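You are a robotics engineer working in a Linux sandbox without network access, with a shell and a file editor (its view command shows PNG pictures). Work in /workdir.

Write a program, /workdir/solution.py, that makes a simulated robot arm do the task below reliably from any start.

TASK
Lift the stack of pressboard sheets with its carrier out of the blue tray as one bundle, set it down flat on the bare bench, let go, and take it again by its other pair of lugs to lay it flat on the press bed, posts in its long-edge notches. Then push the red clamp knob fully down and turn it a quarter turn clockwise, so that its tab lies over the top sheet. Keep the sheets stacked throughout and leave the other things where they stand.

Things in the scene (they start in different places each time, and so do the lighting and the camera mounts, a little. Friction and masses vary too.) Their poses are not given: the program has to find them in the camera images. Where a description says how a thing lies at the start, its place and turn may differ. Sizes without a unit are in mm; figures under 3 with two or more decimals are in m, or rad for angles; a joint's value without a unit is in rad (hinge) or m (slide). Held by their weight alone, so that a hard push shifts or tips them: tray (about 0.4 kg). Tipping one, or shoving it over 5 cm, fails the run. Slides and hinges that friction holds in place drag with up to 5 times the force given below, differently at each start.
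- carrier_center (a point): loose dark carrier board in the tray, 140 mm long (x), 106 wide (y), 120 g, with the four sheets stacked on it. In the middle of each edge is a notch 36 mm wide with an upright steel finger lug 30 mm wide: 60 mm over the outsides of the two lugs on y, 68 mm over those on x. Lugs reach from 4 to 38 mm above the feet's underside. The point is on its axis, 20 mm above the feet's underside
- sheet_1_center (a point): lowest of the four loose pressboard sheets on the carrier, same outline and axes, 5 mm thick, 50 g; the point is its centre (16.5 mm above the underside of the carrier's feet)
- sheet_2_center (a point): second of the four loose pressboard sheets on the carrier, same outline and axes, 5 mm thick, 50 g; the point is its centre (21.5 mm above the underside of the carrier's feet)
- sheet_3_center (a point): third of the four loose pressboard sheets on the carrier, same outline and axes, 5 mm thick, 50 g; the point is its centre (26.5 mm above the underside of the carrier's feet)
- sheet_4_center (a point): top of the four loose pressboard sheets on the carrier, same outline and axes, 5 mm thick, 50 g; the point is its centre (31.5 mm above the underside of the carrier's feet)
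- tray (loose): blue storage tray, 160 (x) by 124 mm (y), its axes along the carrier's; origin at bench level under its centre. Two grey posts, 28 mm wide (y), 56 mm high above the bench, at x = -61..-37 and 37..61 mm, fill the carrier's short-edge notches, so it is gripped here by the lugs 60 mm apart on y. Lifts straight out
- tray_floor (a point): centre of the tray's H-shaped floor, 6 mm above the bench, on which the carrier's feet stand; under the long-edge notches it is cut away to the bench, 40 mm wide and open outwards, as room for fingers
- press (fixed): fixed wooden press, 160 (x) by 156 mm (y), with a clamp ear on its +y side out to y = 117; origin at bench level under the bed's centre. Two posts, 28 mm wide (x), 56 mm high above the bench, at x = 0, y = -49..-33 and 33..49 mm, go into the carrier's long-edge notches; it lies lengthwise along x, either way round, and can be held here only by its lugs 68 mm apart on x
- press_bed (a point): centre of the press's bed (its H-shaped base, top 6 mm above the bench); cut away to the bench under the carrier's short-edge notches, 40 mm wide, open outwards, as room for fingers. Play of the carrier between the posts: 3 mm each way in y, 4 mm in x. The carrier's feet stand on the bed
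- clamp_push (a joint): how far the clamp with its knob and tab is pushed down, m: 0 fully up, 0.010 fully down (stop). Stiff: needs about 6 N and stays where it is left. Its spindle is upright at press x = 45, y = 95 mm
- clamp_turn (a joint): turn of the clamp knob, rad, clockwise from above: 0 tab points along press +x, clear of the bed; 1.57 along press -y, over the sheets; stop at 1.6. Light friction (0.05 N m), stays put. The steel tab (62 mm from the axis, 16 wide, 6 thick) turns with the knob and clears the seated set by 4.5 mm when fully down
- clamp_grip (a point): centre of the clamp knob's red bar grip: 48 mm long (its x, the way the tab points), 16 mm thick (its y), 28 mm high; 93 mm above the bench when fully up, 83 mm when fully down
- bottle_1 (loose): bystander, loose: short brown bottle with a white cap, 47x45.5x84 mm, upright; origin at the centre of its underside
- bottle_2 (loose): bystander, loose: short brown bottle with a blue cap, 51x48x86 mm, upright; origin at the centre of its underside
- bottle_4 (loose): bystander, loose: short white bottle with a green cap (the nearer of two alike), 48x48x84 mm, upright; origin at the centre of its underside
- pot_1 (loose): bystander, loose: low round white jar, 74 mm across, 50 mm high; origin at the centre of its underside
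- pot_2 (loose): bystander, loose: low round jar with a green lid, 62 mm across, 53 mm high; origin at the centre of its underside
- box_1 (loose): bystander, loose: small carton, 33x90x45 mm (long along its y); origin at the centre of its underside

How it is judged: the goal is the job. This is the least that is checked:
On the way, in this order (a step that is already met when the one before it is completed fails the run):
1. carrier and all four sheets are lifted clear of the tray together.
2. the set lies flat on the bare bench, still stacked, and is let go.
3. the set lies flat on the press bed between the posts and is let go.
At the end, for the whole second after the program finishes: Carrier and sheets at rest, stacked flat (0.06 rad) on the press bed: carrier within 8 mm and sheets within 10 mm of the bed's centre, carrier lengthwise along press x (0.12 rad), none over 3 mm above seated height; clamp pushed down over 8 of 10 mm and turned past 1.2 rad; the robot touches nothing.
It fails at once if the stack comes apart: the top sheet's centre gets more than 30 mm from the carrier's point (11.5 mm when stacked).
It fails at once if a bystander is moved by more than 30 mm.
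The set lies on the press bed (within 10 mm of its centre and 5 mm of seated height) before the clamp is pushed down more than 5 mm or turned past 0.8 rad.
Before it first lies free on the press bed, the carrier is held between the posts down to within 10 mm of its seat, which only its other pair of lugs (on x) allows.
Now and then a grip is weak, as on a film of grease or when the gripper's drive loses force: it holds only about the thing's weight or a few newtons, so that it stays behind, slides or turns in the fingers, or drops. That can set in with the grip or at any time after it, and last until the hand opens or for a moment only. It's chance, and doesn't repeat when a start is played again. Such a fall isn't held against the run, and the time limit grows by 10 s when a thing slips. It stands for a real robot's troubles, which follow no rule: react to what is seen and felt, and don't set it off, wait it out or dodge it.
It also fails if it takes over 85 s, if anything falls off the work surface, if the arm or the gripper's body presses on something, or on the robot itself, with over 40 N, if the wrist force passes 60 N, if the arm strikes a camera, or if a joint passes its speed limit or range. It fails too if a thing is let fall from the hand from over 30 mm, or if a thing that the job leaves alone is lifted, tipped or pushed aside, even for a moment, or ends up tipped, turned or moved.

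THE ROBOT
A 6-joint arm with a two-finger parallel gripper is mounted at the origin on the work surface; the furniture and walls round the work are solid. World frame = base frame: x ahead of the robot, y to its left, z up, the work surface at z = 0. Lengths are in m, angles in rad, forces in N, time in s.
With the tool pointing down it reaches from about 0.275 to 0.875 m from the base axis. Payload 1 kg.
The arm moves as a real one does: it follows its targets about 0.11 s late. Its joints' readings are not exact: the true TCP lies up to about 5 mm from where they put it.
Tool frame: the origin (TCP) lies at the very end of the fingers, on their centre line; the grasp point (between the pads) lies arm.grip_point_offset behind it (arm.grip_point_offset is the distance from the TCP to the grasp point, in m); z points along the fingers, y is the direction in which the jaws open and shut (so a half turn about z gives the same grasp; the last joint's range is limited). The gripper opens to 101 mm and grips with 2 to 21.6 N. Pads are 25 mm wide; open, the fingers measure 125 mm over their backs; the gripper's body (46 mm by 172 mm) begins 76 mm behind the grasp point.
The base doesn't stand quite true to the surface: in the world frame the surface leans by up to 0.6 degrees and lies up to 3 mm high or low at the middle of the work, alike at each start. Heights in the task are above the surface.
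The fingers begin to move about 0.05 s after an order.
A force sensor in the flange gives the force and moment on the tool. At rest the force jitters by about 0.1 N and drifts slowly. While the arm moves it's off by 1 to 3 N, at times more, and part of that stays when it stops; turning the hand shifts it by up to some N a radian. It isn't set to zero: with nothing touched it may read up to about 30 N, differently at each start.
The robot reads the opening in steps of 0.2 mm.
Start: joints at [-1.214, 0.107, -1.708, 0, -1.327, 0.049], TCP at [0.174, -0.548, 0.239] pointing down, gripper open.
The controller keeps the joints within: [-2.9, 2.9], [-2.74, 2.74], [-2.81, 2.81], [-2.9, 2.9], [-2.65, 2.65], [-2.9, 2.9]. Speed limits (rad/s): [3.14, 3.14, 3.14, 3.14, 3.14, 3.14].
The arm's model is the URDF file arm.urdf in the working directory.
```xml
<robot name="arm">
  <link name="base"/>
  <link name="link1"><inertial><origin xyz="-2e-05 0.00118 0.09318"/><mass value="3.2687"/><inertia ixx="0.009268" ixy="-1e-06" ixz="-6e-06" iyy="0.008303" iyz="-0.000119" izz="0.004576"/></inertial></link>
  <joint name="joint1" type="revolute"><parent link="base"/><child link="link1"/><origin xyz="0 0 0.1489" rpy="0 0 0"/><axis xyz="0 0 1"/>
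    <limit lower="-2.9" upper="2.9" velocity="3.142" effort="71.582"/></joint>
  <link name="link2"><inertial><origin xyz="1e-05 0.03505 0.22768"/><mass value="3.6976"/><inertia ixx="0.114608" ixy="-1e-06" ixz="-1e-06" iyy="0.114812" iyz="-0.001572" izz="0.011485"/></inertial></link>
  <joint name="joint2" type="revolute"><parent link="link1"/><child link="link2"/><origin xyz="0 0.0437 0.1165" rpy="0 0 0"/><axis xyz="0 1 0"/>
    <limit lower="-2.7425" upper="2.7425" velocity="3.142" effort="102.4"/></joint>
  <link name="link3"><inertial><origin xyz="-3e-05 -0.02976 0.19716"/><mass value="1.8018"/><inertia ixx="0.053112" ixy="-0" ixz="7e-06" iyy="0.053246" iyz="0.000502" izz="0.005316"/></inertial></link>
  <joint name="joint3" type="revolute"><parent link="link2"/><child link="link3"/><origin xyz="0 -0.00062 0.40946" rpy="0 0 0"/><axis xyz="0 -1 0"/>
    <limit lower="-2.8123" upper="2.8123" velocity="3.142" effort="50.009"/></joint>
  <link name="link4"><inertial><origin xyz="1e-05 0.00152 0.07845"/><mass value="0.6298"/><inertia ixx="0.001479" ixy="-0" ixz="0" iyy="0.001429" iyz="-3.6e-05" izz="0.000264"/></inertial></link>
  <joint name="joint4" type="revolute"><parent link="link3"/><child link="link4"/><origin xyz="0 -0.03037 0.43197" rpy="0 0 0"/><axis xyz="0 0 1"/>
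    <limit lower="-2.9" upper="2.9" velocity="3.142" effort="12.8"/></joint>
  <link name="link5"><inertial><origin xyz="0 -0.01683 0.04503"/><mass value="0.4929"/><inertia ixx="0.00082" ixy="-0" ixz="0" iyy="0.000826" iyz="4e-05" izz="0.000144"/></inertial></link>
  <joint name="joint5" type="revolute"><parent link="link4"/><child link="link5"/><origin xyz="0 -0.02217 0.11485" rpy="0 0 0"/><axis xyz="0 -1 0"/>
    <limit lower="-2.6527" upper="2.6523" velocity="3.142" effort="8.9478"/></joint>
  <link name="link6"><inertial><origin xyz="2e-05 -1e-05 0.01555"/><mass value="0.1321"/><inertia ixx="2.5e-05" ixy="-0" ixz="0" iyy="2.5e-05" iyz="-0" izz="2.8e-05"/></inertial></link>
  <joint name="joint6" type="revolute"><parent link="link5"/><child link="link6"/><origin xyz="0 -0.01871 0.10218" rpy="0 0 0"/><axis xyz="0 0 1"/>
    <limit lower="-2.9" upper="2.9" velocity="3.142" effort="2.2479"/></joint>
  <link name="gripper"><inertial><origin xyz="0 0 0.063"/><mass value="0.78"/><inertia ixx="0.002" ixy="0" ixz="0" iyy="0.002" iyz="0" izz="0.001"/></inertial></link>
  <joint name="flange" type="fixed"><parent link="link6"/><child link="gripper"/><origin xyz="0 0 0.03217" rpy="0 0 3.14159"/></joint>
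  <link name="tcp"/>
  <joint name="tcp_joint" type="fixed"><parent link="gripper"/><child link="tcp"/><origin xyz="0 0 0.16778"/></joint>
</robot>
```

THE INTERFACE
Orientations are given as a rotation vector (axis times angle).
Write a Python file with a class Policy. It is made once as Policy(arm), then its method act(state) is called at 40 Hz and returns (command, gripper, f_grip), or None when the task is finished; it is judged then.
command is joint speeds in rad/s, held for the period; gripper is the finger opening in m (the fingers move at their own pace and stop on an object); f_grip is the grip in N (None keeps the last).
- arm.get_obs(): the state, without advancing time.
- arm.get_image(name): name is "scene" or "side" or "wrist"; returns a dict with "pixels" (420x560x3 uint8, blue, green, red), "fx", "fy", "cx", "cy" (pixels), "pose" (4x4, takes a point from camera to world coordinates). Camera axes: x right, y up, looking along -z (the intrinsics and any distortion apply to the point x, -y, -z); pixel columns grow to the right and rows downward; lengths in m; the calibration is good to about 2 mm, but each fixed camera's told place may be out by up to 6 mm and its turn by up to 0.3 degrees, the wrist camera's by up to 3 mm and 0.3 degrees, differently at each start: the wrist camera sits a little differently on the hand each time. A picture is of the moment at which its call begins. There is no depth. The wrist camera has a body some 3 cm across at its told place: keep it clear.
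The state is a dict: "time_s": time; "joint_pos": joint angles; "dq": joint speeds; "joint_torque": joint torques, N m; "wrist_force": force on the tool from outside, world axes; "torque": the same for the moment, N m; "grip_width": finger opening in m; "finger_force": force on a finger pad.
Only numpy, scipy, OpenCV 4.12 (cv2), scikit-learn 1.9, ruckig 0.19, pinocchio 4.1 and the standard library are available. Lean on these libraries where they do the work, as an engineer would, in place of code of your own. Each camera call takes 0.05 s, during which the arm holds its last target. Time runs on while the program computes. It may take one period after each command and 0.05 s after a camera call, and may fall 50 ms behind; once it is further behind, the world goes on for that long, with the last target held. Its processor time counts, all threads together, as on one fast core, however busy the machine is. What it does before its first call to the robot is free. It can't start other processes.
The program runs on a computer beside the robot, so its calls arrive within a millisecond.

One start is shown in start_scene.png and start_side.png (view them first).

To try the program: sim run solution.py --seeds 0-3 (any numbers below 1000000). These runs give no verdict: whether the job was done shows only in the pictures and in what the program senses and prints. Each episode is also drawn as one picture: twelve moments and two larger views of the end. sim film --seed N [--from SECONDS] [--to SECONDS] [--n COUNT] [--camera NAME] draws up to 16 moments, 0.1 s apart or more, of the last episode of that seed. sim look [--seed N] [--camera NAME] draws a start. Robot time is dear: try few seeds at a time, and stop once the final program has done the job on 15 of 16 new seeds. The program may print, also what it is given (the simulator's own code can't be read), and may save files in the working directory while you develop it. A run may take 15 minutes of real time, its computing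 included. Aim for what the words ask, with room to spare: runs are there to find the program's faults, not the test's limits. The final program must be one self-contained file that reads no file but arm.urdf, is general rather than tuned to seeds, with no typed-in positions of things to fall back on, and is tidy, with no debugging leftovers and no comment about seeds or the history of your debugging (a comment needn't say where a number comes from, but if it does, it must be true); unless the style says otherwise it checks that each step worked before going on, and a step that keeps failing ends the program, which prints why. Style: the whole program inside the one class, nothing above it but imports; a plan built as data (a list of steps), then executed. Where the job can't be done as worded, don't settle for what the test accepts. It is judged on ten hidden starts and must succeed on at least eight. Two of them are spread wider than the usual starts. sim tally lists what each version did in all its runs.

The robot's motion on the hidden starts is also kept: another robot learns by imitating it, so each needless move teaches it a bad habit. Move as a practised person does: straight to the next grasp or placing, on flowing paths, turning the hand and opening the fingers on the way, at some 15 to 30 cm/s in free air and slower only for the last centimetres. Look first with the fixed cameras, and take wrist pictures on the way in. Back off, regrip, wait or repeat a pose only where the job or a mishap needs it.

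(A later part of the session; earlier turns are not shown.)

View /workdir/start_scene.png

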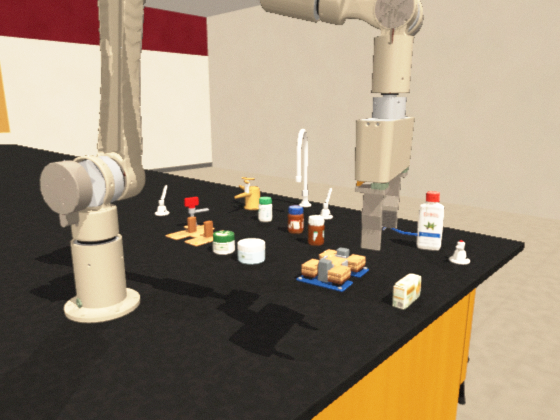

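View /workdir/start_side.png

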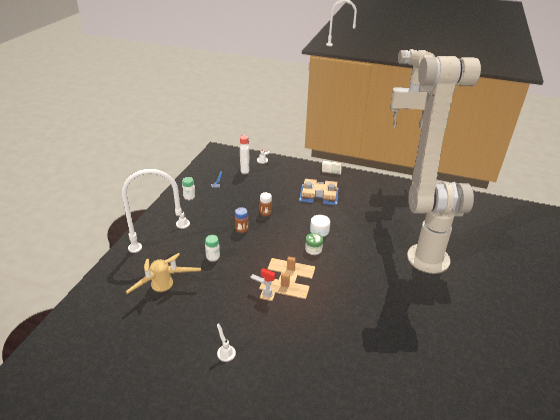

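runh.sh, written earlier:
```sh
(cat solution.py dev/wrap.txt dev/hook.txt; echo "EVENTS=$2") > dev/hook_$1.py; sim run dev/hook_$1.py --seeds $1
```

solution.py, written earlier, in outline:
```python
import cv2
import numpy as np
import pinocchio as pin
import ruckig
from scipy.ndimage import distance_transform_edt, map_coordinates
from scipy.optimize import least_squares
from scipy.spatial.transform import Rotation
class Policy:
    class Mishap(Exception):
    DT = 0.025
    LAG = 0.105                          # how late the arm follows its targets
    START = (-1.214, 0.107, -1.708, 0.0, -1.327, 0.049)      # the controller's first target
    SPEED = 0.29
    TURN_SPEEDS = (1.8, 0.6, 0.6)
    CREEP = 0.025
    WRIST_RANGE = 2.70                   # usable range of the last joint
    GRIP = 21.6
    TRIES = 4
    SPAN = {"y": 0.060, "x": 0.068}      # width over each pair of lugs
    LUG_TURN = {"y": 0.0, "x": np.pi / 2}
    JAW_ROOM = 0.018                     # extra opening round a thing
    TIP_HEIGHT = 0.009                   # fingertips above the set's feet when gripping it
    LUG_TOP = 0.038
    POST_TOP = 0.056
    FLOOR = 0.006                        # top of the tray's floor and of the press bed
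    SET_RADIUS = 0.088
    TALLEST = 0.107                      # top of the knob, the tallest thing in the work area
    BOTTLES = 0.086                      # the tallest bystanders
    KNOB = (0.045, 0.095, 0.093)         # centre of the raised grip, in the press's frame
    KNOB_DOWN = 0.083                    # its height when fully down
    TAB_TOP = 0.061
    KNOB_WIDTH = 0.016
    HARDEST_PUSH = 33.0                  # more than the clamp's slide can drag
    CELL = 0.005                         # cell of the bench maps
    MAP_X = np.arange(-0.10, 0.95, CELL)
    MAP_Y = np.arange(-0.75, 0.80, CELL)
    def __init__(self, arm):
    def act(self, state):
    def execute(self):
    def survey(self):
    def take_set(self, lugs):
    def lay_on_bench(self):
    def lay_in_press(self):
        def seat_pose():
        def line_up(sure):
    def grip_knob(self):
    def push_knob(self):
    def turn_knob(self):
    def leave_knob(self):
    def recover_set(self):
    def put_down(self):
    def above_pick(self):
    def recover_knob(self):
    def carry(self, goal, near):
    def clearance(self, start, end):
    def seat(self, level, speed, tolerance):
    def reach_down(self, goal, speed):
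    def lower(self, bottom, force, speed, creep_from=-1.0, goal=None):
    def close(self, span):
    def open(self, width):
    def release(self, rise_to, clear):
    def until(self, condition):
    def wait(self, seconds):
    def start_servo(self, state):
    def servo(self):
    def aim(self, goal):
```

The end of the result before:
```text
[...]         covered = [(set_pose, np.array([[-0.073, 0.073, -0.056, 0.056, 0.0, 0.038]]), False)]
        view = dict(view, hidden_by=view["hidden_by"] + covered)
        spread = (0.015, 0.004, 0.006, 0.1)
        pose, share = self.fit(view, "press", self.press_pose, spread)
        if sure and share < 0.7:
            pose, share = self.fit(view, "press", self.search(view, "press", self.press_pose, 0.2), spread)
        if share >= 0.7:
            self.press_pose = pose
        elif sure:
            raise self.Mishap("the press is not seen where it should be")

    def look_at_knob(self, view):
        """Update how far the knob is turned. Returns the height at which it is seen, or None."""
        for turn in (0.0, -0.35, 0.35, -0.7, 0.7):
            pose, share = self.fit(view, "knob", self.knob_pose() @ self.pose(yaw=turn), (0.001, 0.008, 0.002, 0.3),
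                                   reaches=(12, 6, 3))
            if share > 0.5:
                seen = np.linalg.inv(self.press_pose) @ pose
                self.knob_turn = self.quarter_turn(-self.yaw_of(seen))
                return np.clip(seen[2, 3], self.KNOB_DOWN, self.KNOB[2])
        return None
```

```bash
cd /workdir; sed -n 296,660p solution.py; cat > dev/fuzz.py <<'E'
import sys,numpy as np,ruckig
sys.path.insert(0,'.');from solution import Policy
P=Policy(None);st=dict(joint_pos=np.array(P.START),grip_width=.1);P.state=st;P.start_servo(st);r=np.random.default_rng(0);bad=0;n=0
g=np.array([.5,0,0.])
for k in range(60000):
    s=r.choice([0,1e-9,1e-6,1e-4,.003,.1]);g=np.clip(g+r.normal(size=3)*s*[1,1,8],[.3,-.4,-2],[.7,.4,2]);P.aim(P.pose(*g[:2],0,g[2]))
    P.lift_to(np.clip(P.z+r.normal()*r.choice([1e-6,.001,.05]),0,.2),r.choice([.03,.1,.2]),r.choice([0,0,-.025]),r.choice([1.5,3,20]))
    for _ in range(r.choice([1,1,3,20])):
        for G,i,o in P.motions:
            try:
                x=G.update(i,o);bad+=int(x)<0;o.pass_to_input(i)
            except Exception as e: bad+=1;print(str(e)[:60]) if bad<5 else 0
        P.flat=np.array(P.glide.current_position);P.z=P.rise.current_position[0];n+=1
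print(bad,n)
E
python dev/fuzz.py
```

```bash
cd /workdir; bash dev/runh.sh 15 '[("set it down","s.hand()[2,3]>0.042",.4),("lay it","s.z<0.055 and s.way_left()<.002 and np.linalg.norm(s.flat[:2]-s.press_pose[:2,3])<.01",.1)]'
```

```text
            print(f"While putting the set down: {why}")
        return self.hand() @ self.held

    def above_pick(self):
        return self.picked_at is not None and np.linalg.norm(self.flat[:2] - self.picked_at[:2, 3]) < 0.008

    def recover_knob(self):
        """Let go, rise, and see how the knob stands."""
        self.aim(self.hand())
        self.knob_turn = self.quarter_turn(self.yaw_of(self.press_pose) - self.flat[2])
        self.halt()
        yield from self.open(self.KNOB_WIDTH + 2 * self.JAW_ROOM)
        self.lift_to(self.press_pose[2, 3] + self.TALLEST + 0.018)
        yield from self.until(lambda: self.z_left() < 0.001)
        self.knob_height = self.look_at_knob((yield from self.wrist_view())) or self.knob_height
        return "grip the knob"

    # ------------------------------------------------------------------ moves

    def carry(self, goal, near):
        """Carry the set in a low arc over whatever is in the way, until it is near the goal."""
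        start = self.flat[:2].copy()
        along, feet = self.clearance(self.flat[:3], self.coordinates(goal)[:3])
        needed = feet + self.tray_pose[2, 3] - self.held[2, 3]
        self.lift_to(needed[along < 0.14].max())
        yield from self.until(lambda: self.z > (needed - 0.5 * along).max() - 0.016)
        self.aim(goal)
        while self.way_left() > near:
            ahead = along - min(np.linalg.norm(self.flat[:2] - start), along[-1])
            self.lift_to((needed - 0.5 * np.maximum(ahead - 0.14, 0))[ahead > -0.012].max())
            yield from self.wait(self.DT)

    def clearance(self, start, end):
        """Distances along a straight carry between two (x, y, yaw), and the height the feet need there."""
        path = np.linspace(start, end, 40)
        along = np.linalg.norm(path[:, :2] - start[:2], axis=1)
        things = self.things[np.linalg.norm(self.things[:, :2] - path[20, :2], axis=1) < along[-1] / 2 + 0.12]
        tops = [things[self.within(things, self.pose(x, y, 0.0, yaw + self.yaw_of(self.held)), 0.084, 0.067), 2]
                .max(initial=0.012) for x, y, yaw in path]
        return along, np.array(tops) + 0.018

    def seat(self, level, speed, tolerance):
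        """Lower the set until it is borne. Returns whether its feet then stand at the level."""
        height = level - self.held[2, 3]
        touched = yield from self.lower(height - 0.018, 5.5, speed, height + 0.004)
        self.set_pose = self.hand() @ self.held
        self.set_pose[2, 3] = max(self.set_pose[2, 3], level - 0.003)
        return touched and self.set_pose[2, 3] < level + tolerance

    def reach_down(self, goal, speed):
        if (yield from self.lower(goal[2, 3], 8.0, speed, goal=goal)):
            raise self.Mishap("the fingers met something on the way down")

    def lower(self, bottom, force, speed, creep_from=-1.0, goal=None):
        """Go down, creeping below a height. Stops and returns True on contact."""
        readings = []
        if self.z > creep_from + 0.008 > bottom:
            self.lift_to(creep_from, speed, arrive=-self.CREEP)
        else:
            self.lift_to(bottom, self.CREEP if creep_from > bottom else speed)
        while self.z > bottom + 0.0002:
            if self.z < creep_from + 0.001:
                self.lift_to(bottom, self.CREEP + 0.01)
            if goal is not None:
                self.aim(self.along_fingers(goal, max(self.z - 0.2 * speed, bottom)))
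            readings.append(self.state["wrist_force"][2])
            if readings[-1] - np.median(readings) > force:
                self.halt()
                return True
            yield from self.wait(self.DT)
        return False

    def close(self, span):
        """Shut the fingers and check that they stop at the expected width."""
        self.opening, self.pressing = 0.0, True
        widths = []
        while len(widths) < 6 or np.ptp(widths[-3:]) > 0.0003:
            yield
            widths.append(self.state["grip_width"])
        if abs(widths[-1] - span) > 0.004:
            raise self.Mishap(f"the fingers closed to {widths[-1] * 1000:.0f} mm")
        self.span, self.pressing = widths[-1], False

    def open(self, width):
        """Open to a width, going on as soon as the fingers have let go."""
        self.span = self.held = None
        self.opening = width
        clear = min(self.state["grip_width"] + 0.005, width - 0.002)
        yield from self.until(lambda: self.state["grip_width"] > clear)
        self.pressing = False

    def release(self, rise_to, clear):
        """Let go of the set and rise, going on once the fingertips are clear of it."""
        yield from self.open(self.span + self.JAW_ROOM)
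        self.lift_to(self.set_pose[2, 3] + rise_to)
        yield from self.until(lambda: self.z > self.set_pose[2, 3] + clear)

    def until(self, condition):
        """Let the arm move on until the condition holds, watching the grip."""
        deadline = self.state["time_s"] + 8.0
        while not condition():
            if self.state["time_s"] > deadline:
                raise self.Mishap("a move did not finish")
            yield
            if self.span and abs(self.state["grip_width"] - self.span) > 0.005:
                self.span = None
                raise self.Mishap("the grip is lost")

    def wait(self, seconds):
        end = self.state["time_s"] + seconds - 1e-3
        yield from self.until(lambda: self.state["time_s"] > end)

    # ------------------------------------------------------------------ motion

    def start_servo(self, state):
        """The reference is two jerk-limited motions: x, y, yaw, pitch, roll, and the height."""
        at_start = np.abs(state["joint_pos"] - self.START).max() < 0.03
        self.q = np.array(self.START if at_start else state["joint_pos"])
        self.q_sent = self.q.copy()
        self.trim = np.zeros(6)
        self.history = []
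        self.opening = state["grip_width"]
        hand = self.hand({"joint_pos": self.q})
        self.flat, self.z = self.coordinates(hand), hand[2, 3]
        self.glide, self.rise = ruckig.InputParameter(5), ruckig.InputParameter(1)
        self.motions = [(ruckig.Ruckig(n, self.DT), given, ruckig.OutputParameter(n))
                        for n, given in ((5, self.glide), (1, self.rise))]
        self.glide.current_position = self.glide.target_position = self.flat
        self.glide.synchronization = ruckig.Synchronization.Phase
        self.glide.max_velocity = [self.SPEED, self.SPEED, *self.TURN_SPEEDS]
        self.glide.max_acceleration = [0.7, 0.7, 7.0, 3.0, 3.0]
        self.glide.max_jerk = [3.5, 3.5, 50.0, 30.0, 30.0]
        self.rise.current_position = [self.z]
        self.lift_to(self.z)

    def servo(self):
        """Advance the reference and return the joint speeds that follow it."""
        for _ in range(self.stride):
            for generator, given, output in self.motions:
                generator.update(given, output)
                output.pass_to_input(given)
        self.stride = 1
        self.flat, self.z = np.array(self.glide.current_position), self.rise.current_position[0]
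        x, y, *angles = self.flat
        turn = Rotation.from_euler("ZYX", angles).as_matrix() @ np.diag([1.0, -1.0, -1.0])
        for _ in range(3):
            jacobian = pin.computeFrameJacobian(self.robot, self.robot_data, self.q, self.tcp, pin.LOCAL_WORLD_ALIGNED)
            tool = pin.updateFramePlacement(self.robot, self.robot_data, self.tcp)
            error = np.r_[[x, y, self.z] - tool.translation, pin.log3(turn @ tool.rotation.T)]
            self.q = self.q + np.linalg.solve(jacobian, error)
        # While the arm is slow and free, an integrator takes out any steady following error.
        self.history = self.history[-round(self.LAG / self.DT):] + [self.q]
        pace = np.abs(self.q - self.history[0]).max() / self.LAG + np.abs(self.state["dq"]).max()
        if not self.pressing and pace < 0.2 and self.q_moved:
            self.trim = np.clip(self.trim + self.DT * (self.history[0] - self.state["joint_pos"]), -0.02, 0.02)
        self.q_moved |= pace > 0.2
        target = np.clip(self.q + self.trim, self.robot.lowerPositionLimit + 0.03, self.robot.upperPositionLimit - 0.03)
        speeds = (target - self.q_sent) / self.DT
        speeds /= max(1.0, np.abs(speeds).max() / 2.7)
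        self.q_sent += speeds * self.DT
        return speeds

    def aim(self, goal):
        """Head for the goal's place and turn, whatever its height. Slight tilts are ignored."""
        target = self.coordinates(goal)
        target[3:] *= np.abs(target[3:]) > 0.04
        self.glide.target_position = target
        way = np.abs(target[:2] - self.flat[:2])
        if np.linalg.norm(way) > 0.08:
            self.glide.max_velocity = [*self.SPEED * np.maximum(way / np.linalg.norm(way), 0.5), *self.TURN_SPEEDS]

    def lift_to(self, height, speed=0.2, arrive=0.0, jerk=3.0):
        """Head for a height. The jerk is kept low because the arm sways when jolted."""
        self.rise.target_position, self.rise.target_velocity = [height], [arrive]
        self.rise.max_velocity, self.rise.max_acceleration, self.rise.max_jerk = [speed], [0.7], [jerk]

    def halt(self):
        """Stop going up or down at once, at the height the hand has reached."""
        self.z = self.hand()[2, 3]
        self.rise.current_position = [self.z]
        self.rise.current_velocity = self.rise.current_acceleration = [0.0]
        self.lift_to(self.z)
        self.pressing = True

    def way_left(self):
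        """How far the hand has still to go sideways, or its turn would move a point 6 cm out."""
        left = np.array(self.glide.target_position) - self.flat
        return max(np.linalg.norm(left[:2]), 0.06 * np.abs(left[2:]).max())

    def z_left(self):
        return abs(self.rise.target_position[0] - self.z)

    def nearer_way_round(self, goal, then_turn=0.0, other=None):
        """Of a hand pose and its half turn, the nearer one that the last joint can do."""
        def cost(option):
            yaw = self.coordinates(option)[2]
            wrist = yaw - np.arctan2(option[1, 3], option[0, 3])
            wrist = max(abs(wrist), abs(wrist + then_turn))
            return abs(yaw - self.flat[2]) + 0.4 * wrist + 10 * (wrist > self.WRIST_RANGE)
        return min(goal, goal @ self.pose(yaw=np.pi) if other is None else other, key=cost)

    def along_fingers(self, goal, height):
        """The goal drawn back along the fingers to a height, if it is tilted."""
        back = (height - goal[2, 3]) / goal[2, 2]
        return goal @ self.pose(z=back) if self.tilt_of(goal) > 0.04 else goal

    # ------------------------------------------------------------------ poses

    @staticmethod
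    def pose(x=0.0, y=0.0, z=0.0, yaw=0.0):
        return pin.SE3(pin.rpy.rpyToMatrix(0.0, 0.0, yaw), np.array([x, y, z], float)).homogeneous

    @staticmethod
    def yaw_of(pose):
        return np.arctan2(pose[1, 0], pose[0, 0])

    @staticmethod
    def tilt_of(pose):
        return np.arccos(min(pose[2, 2], 1.0))

    @staticmethod
    def within(points, pose, half_x, half_y):
        """Which points lie over a rectangle centred on a pose."""
        return (np.abs((points[..., :2] - pose[:2, 3]) @ pose[:2, :2]) < (half_x, half_y)).all(-1)

    @staticmethod
    def wrap(angle):
        return (angle + np.pi) % (2 * np.pi) - np.pi

    def quarter_turn(self, angle):
        """The knob's turn that puts its bar, either way round, nearest to an angle."""
        return np.clip(self.wrap(2 * (angle - 0.8)) / 2 + 0.8, 0.0, 1.6)

    def coordinates(self, pose):
        """x, y, yaw, pitch and roll of a hand pose, the yaw within a half turn of its bearing."""
        yaw, pitch, roll = Rotation.from_matrix(pose[:3, :3]).as_euler("ZYX")
        bearing = np.arctan2(pose[1, 3], pose[0, 3])
        return np.array([pose[0, 3], pose[1, 3], bearing + self.wrap(yaw - bearing), pitch, roll])

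    def hand(self, view=None):
        """The hand's pose now, or when the view was taken."""
        pin.framesForwardKinematics(self.robot, self.robot_data, (view or self.state)["joint_pos"])
        return self.robot_data.oMf[self.tcp].homogeneous @ np.diag([1.0, -1.0, -1.0, 1.0])

    def apart(self, pose):
        """How far the set was last seen from a pose, over the bench."""
        return np.linalg.norm(self.set_pose[:2, 3] - pose[:2, 3])

    def knob_pose(self):
        return self.press_pose @ self.pose(*self.KNOB[:2], self.knob_height, -self.knob_turn)


    # ------------------------------------------------------------------ shapes

    def build_shapes(self):
        """Boxes (x0, x1, y0, y1, z0, z1) and outline samples, from sizes in mm."""
        def boxes(*rows):
            return np.array(rows, float) / 1000

        def mirrored(rows, signs=((1, 1), (1, -1), (-1, 1), (-1, -1))):
            return [(*sorted((sx * r[0], sx * r[1])), *sorted((sy * r[2], sy * r[3])), *r[4:])
                    for r in rows for sx, sy in signs]

        def outline(sides, low, high, signs):
            """A side is (x0, y0, x1, y1, nx, ny). Rows: point if facing the camera, if not, normal."""
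            rows = []
            for x0, y0, x1, y1, nx, ny in sides:
                count = max(2, round(np.hypot(x1 - x0, y1 - y0) / 4))
                for x, y in np.linspace((x0, y0), (x1, y1), count):
                    rows += [[(sx * x, sy * y, low), (sx * x, sy * y, high), (1000 * sx * nx, 1000 * sy * ny, 0)]
                             for sx, sy in signs]
            return np.array(rows) / 1000

        four, two, one = ((1, 1), (1, -1), (-1, 1), (-1, -1)), ((1, 1), (-1, -1)), ((1, 1),)
        by_lugs = outline([(29, 2, 29, 11, 1, 0), (2, 25, 11, 25, 0, 1)], 38, 34, four)
        by_lugs[:, 0] += 0.001 * by_lugs[:, 2]       # seen from outside, the lug hides the sheet's edge
        self.shapes = {
            "set": dict(
                colour="wood", symmetry=np.pi,
                body=boxes(*mirrored([(18, 70, 18, 53, 14, 34)]), (-29, 29, -25, 25, 14, 34)),
                parts=boxes(*mirrored([(30, 34, -15, 15, 4, 33), (-15, 15, 26, 30, 4, 33)], two)),
                outline=np.r_[outline([(70, 21, 70, 50, 1, 0), (21, 53, 67, 53, 0, 1), (18, 33, 18, 50, -1, 0),
                                       (37, 18, 67, 18, 0, -1)], 14, 34, four), by_lugs]),
            "press": dict(
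                colour="wood", symmetry=2 * np.pi,
                body=boxes(*mirrored([(-80, 80, 20, 78, 0, 6), (-14, 14, 33, 49, 6, 56)], two),
                           (-28, 28, -20, 20, 0, 6), (23, 67, 78, 117, 0, 6)),
                parts=boxes((29, 61, 79, 111, 6, 79), (19, 71, 85, 105, 77, 109), (45, 109, 85, 105, 42, 63)),
                outline=np.r_[outline([(80, 24, 80, 74, 1, 0), (33, 20, 76, 20, 0, -1)], 0, 6, four),
                              outline([(-76, -78, 76, -78, 0, -1), (-76, 78, 18, 78, 0, 1),
                                       (27, 117, 63, 117, 0, 1)], 0, 6, one)]),
            "knob": dict(
                colour="red", symmetry=np.pi,
                body=boxes((-24, 24, -8, 8, -14, 14)),
                parts=boxes((-12, 12, -12, 12, -22, -14)),
                outline=outline([(22.8, 1, 22.8, 4, 1, 0), (13, 7.6, 15, 7.6, 0, 1), (17, 7.6, 20, 7.6, 0, 1)],
                                -11, 13, four)),         # a little inside the bar, whose edges are rounded
        }
        self.tray_posts = boxes(*mirrored([(37, 61, -14, 14, 6, 56)], two))

    def finger_boxes(self, width):
        """The parts of the hand that the wrist camera sees, generously sized."""
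        half = width / 2 - 0.002
        finger = [(-0.015, 0.015, half, half + 0.013, -0.001, 0.028), (-0.018, 0.018, half, half + 0.026, 0.028, 0.072),
                  (-0.022, 0.022, half, half + 0.060, 0.066, 0.090)]
        other = [(x0, x1, -y1, -y0, z0, z1) for x0, x1, y0, y1, z0, z1 in finger]
        return np.array(finger + other + [(-0.025, 0.025, -0.09, 0.09, 0.085, 0.130)])

    # ------------------------------------------------------------------ vision

    @staticmethod
    def project(view, points):
        local = (points - view["pose"][:3, 3]) @ view["pose"][:3, :3]
        depth = np.maximum(-local[..., 2], 1e-3)
        return np.stack([view["cx"] + view["fx"] * local[..., 0] / depth,
                         view["cy"] - view["fy"] * local[..., 1] / depth], -1)

    @staticmethod
    def colour(view, name):
        """How strongly each pixel shows the named colour."""
        if name not in view:
            blue, green, red = cv2.split(view["pixels"].astype(np.float32))
            if name == "wood":
                view[name] = np.minimum(red - blue, 3 * (green - blue))
            elif name == "red":
                view[name] = red - 2 * green + np.minimum(green - blue, 0)
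            else:
                view[name] = blue - red
        return view[name]

    def mask(self, view, colour):
        return np.clip((self.colour(view, colour) - 25) / 20, 0, 1)

    def top_view(self, view, image, height, outside=0.0):
        """The image as it falls on the bench map at the given height."""
        corners = np.array([[0, 0], [0, 100], [100, 100], [100, 0]], np.float32) + [len(self.MAP_Y) / 2 - 50, 60]
        points = np.c_[self.MAP_X[0] + corners[:, 1] * self.CELL, self.MAP_Y[0] + corners[:, 0] * self.CELL,
                       np.full(4, height)]
        warp = cv2.getPerspectiveTransform(np.float32(corners), np.float32(self.project(view, points)))
        return cv2.warpPerspective(image, warp, (len(self.MAP_Y), len(self.MAP_X)),
                                   flags=cv2.INTER_LINEAR | cv2.WARP_INVERSE_MAP, borderValue=outside)

    def locate(self, views, name, height, company=None, least=0.4):
        """Pose of a thing lying flat at a height, wherever it is on the bench.

        It is sought where wood shows together with its company, a colour at a height.
        """
        likely = np.abs(np.hypot(self.MAP_X[:, None], self.MAP_Y) - 0.55) < 0.35
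        for colour, level, blur in [("wood", height + 0.015, 8)] + ([(*company, 16)] if company else []):
            seen = [self.top_view(view, self.mask(view, colour), level) for view in views]
            likely = likely * cv2.GaussianBlur(np.prod(seen, axis=0) + 0.1 * np.mean(seen, axis=0), (0, 0), blur)
        best = (least, None)
        for _ in range(4):
            i, j = np.unravel_index(likely.argmax(), likely.shape)
            likely[max(i - 16, 0):i + 17, max(j - 16, 0):j + 17] = 0
            for view in views:
                guess = self.search(view, name, self.pose(self.MAP_X[i], self.MAP_Y[j], height), np.pi)
                pose, share = self.fit(view, name, guess, (0.02, 0.001, 0.001, 0.3), reaches=(3, 2))
                if share > 0.65:
                    return pose
                if share > best[0]:
                    best = share, pose
        if best[1] is None:
            raise self.Mishap(f"the {name} is not to be seen in one piece")
        return best[1]
0 374625
```

```text
seed 15: ran (33.27 s, 1.45 s of it while the program computed)
  peaks (forces smoothed over 0.04 s; joint_speed as a share of its limit): {'wrist_N': 14.95, 'joint_speed': 0.57}
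  printed:
    6.50 INDUCED [0.424 0.274 0.042]
    7.1 s: could not set it down on the bench: the grip is lost
    20.39 INDUCED [ 0.402 -0.359  0.06 ]
    20.6 s: could not lay it in the press: the grip is lost
       21.72 set   xyz  405.6 -350.3   20.2 ypr   -8.8  -3.6   9.8 q 0.77 | in hand xyz  -11.8   -1.9 -102.8 ypr   88.7  -3.4   9.9
       21.72 set   xyz  402.1 -373.1   36.8 ypr   84.1  17.9   3.3 q 0.65 | in hand xyz   11.2   -2.2  -86.2 ypr -178.2  17.8   3.5
       21.72 set   xyz  405.6 -350.4   20.2 ypr   -8.8  -3.7   9.8 q 0.77 | in hand xyz  -11.8   -1.8 -102.7 ypr   88.7  -3.4   9.9
       21.72 set   xyz  402.1 -373.1   36.8 ypr  -95.9 -17.9  -3.3 q 0.65 | in hand xyz   11.3   -2.2  -86.2 ypr    1.8 -17.8  -3.5
       21.72 set   xyz  405.6 -350.3   20.2 ypr   -8.8  -3.6   9.8 q 0.77 | in hand xyz  -11.8   -1.8 -102.8 ypr   88.7  -3.4   9.9
       21.72 set   xyz  401.9 -367.3   46.0 ypr   83.7   6.3   3.9 q 0.57 | in hand xyz    5.6   -3.2  -77.0 ypr -178.7   6.2   4.1
       22.18 set   xyz  405.3 -349.7   18.4 ypr   -8.7  -3.4  10.2 q 0.74 | in hand xyz   -8.2   -2.8 -106.6 ypr   88.9  -2.7   9.1
       25.86 set   xyz  404.7 -350.3   31.6 ypr  -11.3  -3.2  10.2 q 0.81 | in hand xyz    1.7    0.9  -12.2 ypr   87.5  -0.3  -0.1
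       26.03 set   xyz  406.9 -350.4   51.6 ypr  -11.2  -3.2  10.2 q 0.78 | in hand xyz    1.6    0.9  -12.1 ypr   87.6  -0.0  -0.1
       26.03 set   xyz  406.9 -350.4   51.6 ypr  -11.2  -3.2  10.2 q 0.81 | in hand xyz    1.6    0.9  -12.1 ypr   87.6  -0.0  -0.1
       26.46 set   xyz  406.4 -354.5   77.8 ypr   -8.5  -1.5   3.6 q 0.64 | in hand xyz    1.7    0.9  -12.1 ypr   87.6   0.1  -0.1
       26.46 set   xyz  406.4 -354.6   77.8 ypr   -8.5  -1.5   3.5 q 0.64 | in hand xyz    1.7    0.9  -12.1 ypr   87.6   0.1  -0.1
       26.46 set   xyz  406.0 -354.0   77.9 ypr   -7.6   0.4   4.2 q 0.70 | in hand xyz    1.2    0.4  -12.1 ypr   88.4   2.1   0.5
       26.46 set   xyz  406.0 -353.9   78.0 ypr   -7.5   0.8   4.4 q 0.71 | in hand xyz    1.0    0.4  -11.9 ypr   88.5   2.4   0.8
       26.46 set   xyz  406.0 -353.9   78.0 ypr   -7.6   0.4   4.4 q 0.68 | in hand xyz    1.0    0.5  -11.9 ypr   88.4   2.0   0.8
       26.46 set   xyz  404.4 -361.6   73.8 ypr   -5.4  -1.2  -4.2 q 0.55 | in hand xyz    9.1   -0.5  -15.7 ypr   90.7   0.5  -7.8
       26.46 set   xyz  411.8 -345.7   91.9 ypr   -9.3  -3.3  29.0 q 0.44 | in hand xyz   -8.6    5.8    1.2 ypr   86.9  -1.8  25.3
       26.46 set   xyz  406.6 -356.5   76.2 ypr   -9.5  -3.5   0.1 q 0.64 | in hand xyz    3.7    1.3  -13.7 ypr   86.7  -2.0  -3.7
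    The set caught on a post; lining it up again.
       27.55 set   xyz  402.8 -359.4   57.3 ypr   -7.1   0.0  -0.2 q 0.68 | in hand xyz    1.6    0.9  -11.0 ypr   87.3   0.2  -0.2
       27.55 set   xyz  402.8 -359.4   57.3 ypr   -7.1   0.0  -0.2 q 0.65 | in hand xyz    1.6    1.0  -11.0 ypr   87.3   0.2  -0.2
       27.55 set   xyz  402.2 -359.8   56.2 ypr   -6.2   2.0  -1.1 q 0.71 | in hand xyz    2.0    0.4  -12.0 ypr   88.2   2.1  -1.0
       27.55 set   xyz  402.2 -359.8   56.2 ypr   -6.1   2.0  -1.1 q 0.71 | in hand xyz    2.0    0.3  -12.0 ypr   88.2   2.1  -1.1
       27.55 set   xyz  402.2 -359.7   56.3 ypr   -6.2   2.0  -0.9 q 0.71 | in hand xyz    1.8    0.4  -11.9 ypr   88.2   2.1  -0.9
       27.55 set   xyz  400.4 -365.6   54.2 ypr   -3.0   3.2  -6.4 q 0.50 | in hand xyz    7.9   -1.0  -14.0 ypr   91.3   3.3  -6.4
       27.55 set   xyz  403.7 -357.5   55.5 ypr   -5.8  -1.9   1.9 q 0.31 | in hand xyz   -0.5    1.6  -12.7 ypr   88.6  -1.7   2.0
       27.55 set   xyz  400.2 -365.4   54.0 ypr   -3.0   3.3  -6.4 q 0.57 | in hand xyz    7.8   -1.2  -14.3 ypr   91.4   3.5  -6.4
    The set caught on a post; lining it up again.
       28.52 set   xyz  402.8 -358.1   57.3 ypr   -7.4   0.2  -0.2 q 0.58 | in hand xyz    1.3    1.1   -9.4 ypr   86.9   0.2  -0.3
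       28.52 set   xyz  402.8 -358.1   57.3 ypr   -7.4   0.2  -0.2 q 0.58 | in hand xyz    1.3    1.1   -9.4 ypr   86.9   0.2  -0.3
       28.52 set   xyz  400.1 -364.5   53.8 ypr   -3.2   4.1  -7.1 q 0.54 | in hand xyz    7.9   -1.0  -12.9 ypr   91.1   4.1  -7.1
       28.52 set   xyz  401.7 -359.9   54.6 ypr   -6.2   2.1  -3.7 q 0.69 | in hand xyz    3.2    0.2  -12.1 ypr   88.0   2.2  -3.8
       28.52 set   xyz  401.7 -359.9   54.7 ypr   -6.2   2.1  -3.7 q 0.69 | in hand xyz    3.2    0.2  -12.1 ypr   88.1   2.2  -3.7
       28.52 set   xyz  400.0 -365.2   53.1 ypr   -3.3   3.3  -8.3 q 0.57 | in hand xyz    8.6   -1.1  -13.6 ypr   90.9   3.3  -8.4
       28.52 set   xyz  402.9 -354.0   44.0 ypr   -6.7   1.2  22.8 q 0.00 | in hand xyz   -2.8    1.0  -22.7 ypr   87.6   1.3  22.7
       28.52 set   xyz  400.0 -365.1   53.1 ypr   -3.3   3.4  -8.1 q 0.53 | in hand xyz    8.5   -1.1  -13.6 ypr   90.9   3.4  -8.1
    The set caught on a post; lining it up again.
       29.47 set   xyz  403.0 -358.6   57.0 ypr   -7.1   0.2  -0.3 q 0.53 | in hand xyz    1.1    1.3   -8.7 ypr   86.7   0.3  -0.3
       29.47 set   xyz  403.0 -358.7   57.0 ypr   -7.1   0.2  -0.3 q 0.53 | in hand xyz    1.2    1.3   -8.7 ypr   86.7   0.3  -0.3
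       29.47 set   xyz  401.7 -361.2   53.7 ypr   -5.8   2.0  -5.0 q 0.69 | in hand xyz    3.8    0.2  -12.0 ypr   88.0   2.1  -5.0
       29.47 set   xyz  401.8 -361.1   53.7 ypr   -5.9   2.0  -4.9 q 0.69 | in hand xyz    3.7    0.2  -12.0 ypr   87.9   2.1  -4.9
       29.47 set   xyz  401.8 -361.0   53.8 ypr   -5.9   2.0  -4.8 q 0.69 | in hand xyz    3.6    0.2  -11.9 ypr   87.9   2.1  -4.8
       29.47 set   xyz  400.1 -366.6   52.4 ypr   -3.0   3.2  -9.5 q 0.57 | in hand xyz    9.2   -1.1  -13.4 ypr   90.8   3.3  -9.5
       29.47 set   xyz  403.1 -356.3   68.6 ypr   -3.8   9.0  23.4 q 0.27 | in hand xyz   -1.2    1.2    2.8 ypr   90.1   9.1  23.4
       29.47 set   xyz  401.8 -363.2   54.1 ypr   -6.3   2.1  -4.4 q 0.55 | in hand xyz    5.8    0.4  -11.6 ypr   87.6   2.1  -4.4
    The set caught on a post; lining it up again.
    30.2 s: could not lay it in the press: the set does not go down between the posts
       31.45 set   xyz  402.8 -381.5   48.0 ypr   -6.4  -4.5  -4.4 q 0.40 | in hand xyz   27.3    3.4  -27.7 ypr   88.1  -4.4  -4.5
       31.45 set   xyz  401.4 -383.0   -2.2 ypr   -7.0   5.6  -1.1 q 0.47 | in hand xyz   28.9    2.0  -77.8 ypr   87.4   5.7  -1.2
       31.45 set   xyz  398.3 -358.9   54.3 ypr    2.0  16.5  -7.6 q 0.43 | in hand xyz    5.0   -2.8  -21.4 ypr   96.4  16.6  -7.7
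       31.45 set   xyz  405.9 -360.4   54.7 ypr   -9.5 -10.1  -7.7 q 0.42 | in hand xyz    5.9    4.9  -21.0 ypr   84.9 -10.0  -7.8
       31.45 set   xyz  398.3 -358.9   54.3 ypr    2.0  16.5  -7.6 q 0.43 | in hand xyz    5.0   -2.9  -21.4 ypr   96.4  16.6  -7.7
       31.45 set   xyz  405.9 -360.4   54.7 ypr   -9.5 -10.2  -7.7 q 0.42 | in hand xyz    5.9    4.9  -21.0 ypr   84.9 -10.1  -7.8
       31.45 set   xyz  410.0 -395.0    1.6 ypr   -8.1   0.0   0.0 q 0.00 | in hand xyz   40.2   11.5  -74.1 ypr   86.4   0.1  -0.1
       31.45 set   xyz  362.0 -395.0    2.9 ypr  -60.2   0.0  -0.0 q 0.08 | in hand xyz   43.9  -36.3  -72.6 ypr   34.2  -0.0  -0.2
       31.45 set   xyz  420.0 -395.0    1.6 ypr   -8.1   0.0   0.0 q 0.00 | in hand xyz   39.4   21.5  -74.1 ypr   86.4   0.1  -0.1
       31.45 set   xyz  325.0 -385.0    1.6 ypr   -0.6   0.0   0.0 q 0.00 | in hand xyz   36.8  -74.0  -73.9 ypr   93.8   0.1  -0.1
    Giving up: the set is not to be seen in one piece
    data/run_142364_20900.pkl shift [-1.8 -2.7  0. ] [0.0, 0.0, 6.5, 8.7, 11.2, 15.3, 18.1, 21.7, 25.9] minclear 15 maxq6 1.37 weak 24 [(6.64, 0.0), (6.67, 0.0), (6.69, 0.0), (6.72, 0.0), (6.74, 0.0), (6.77, 0.0)]
seed 15 drawn, picture: /workdir/pics/film_38_15.png
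1 run
```

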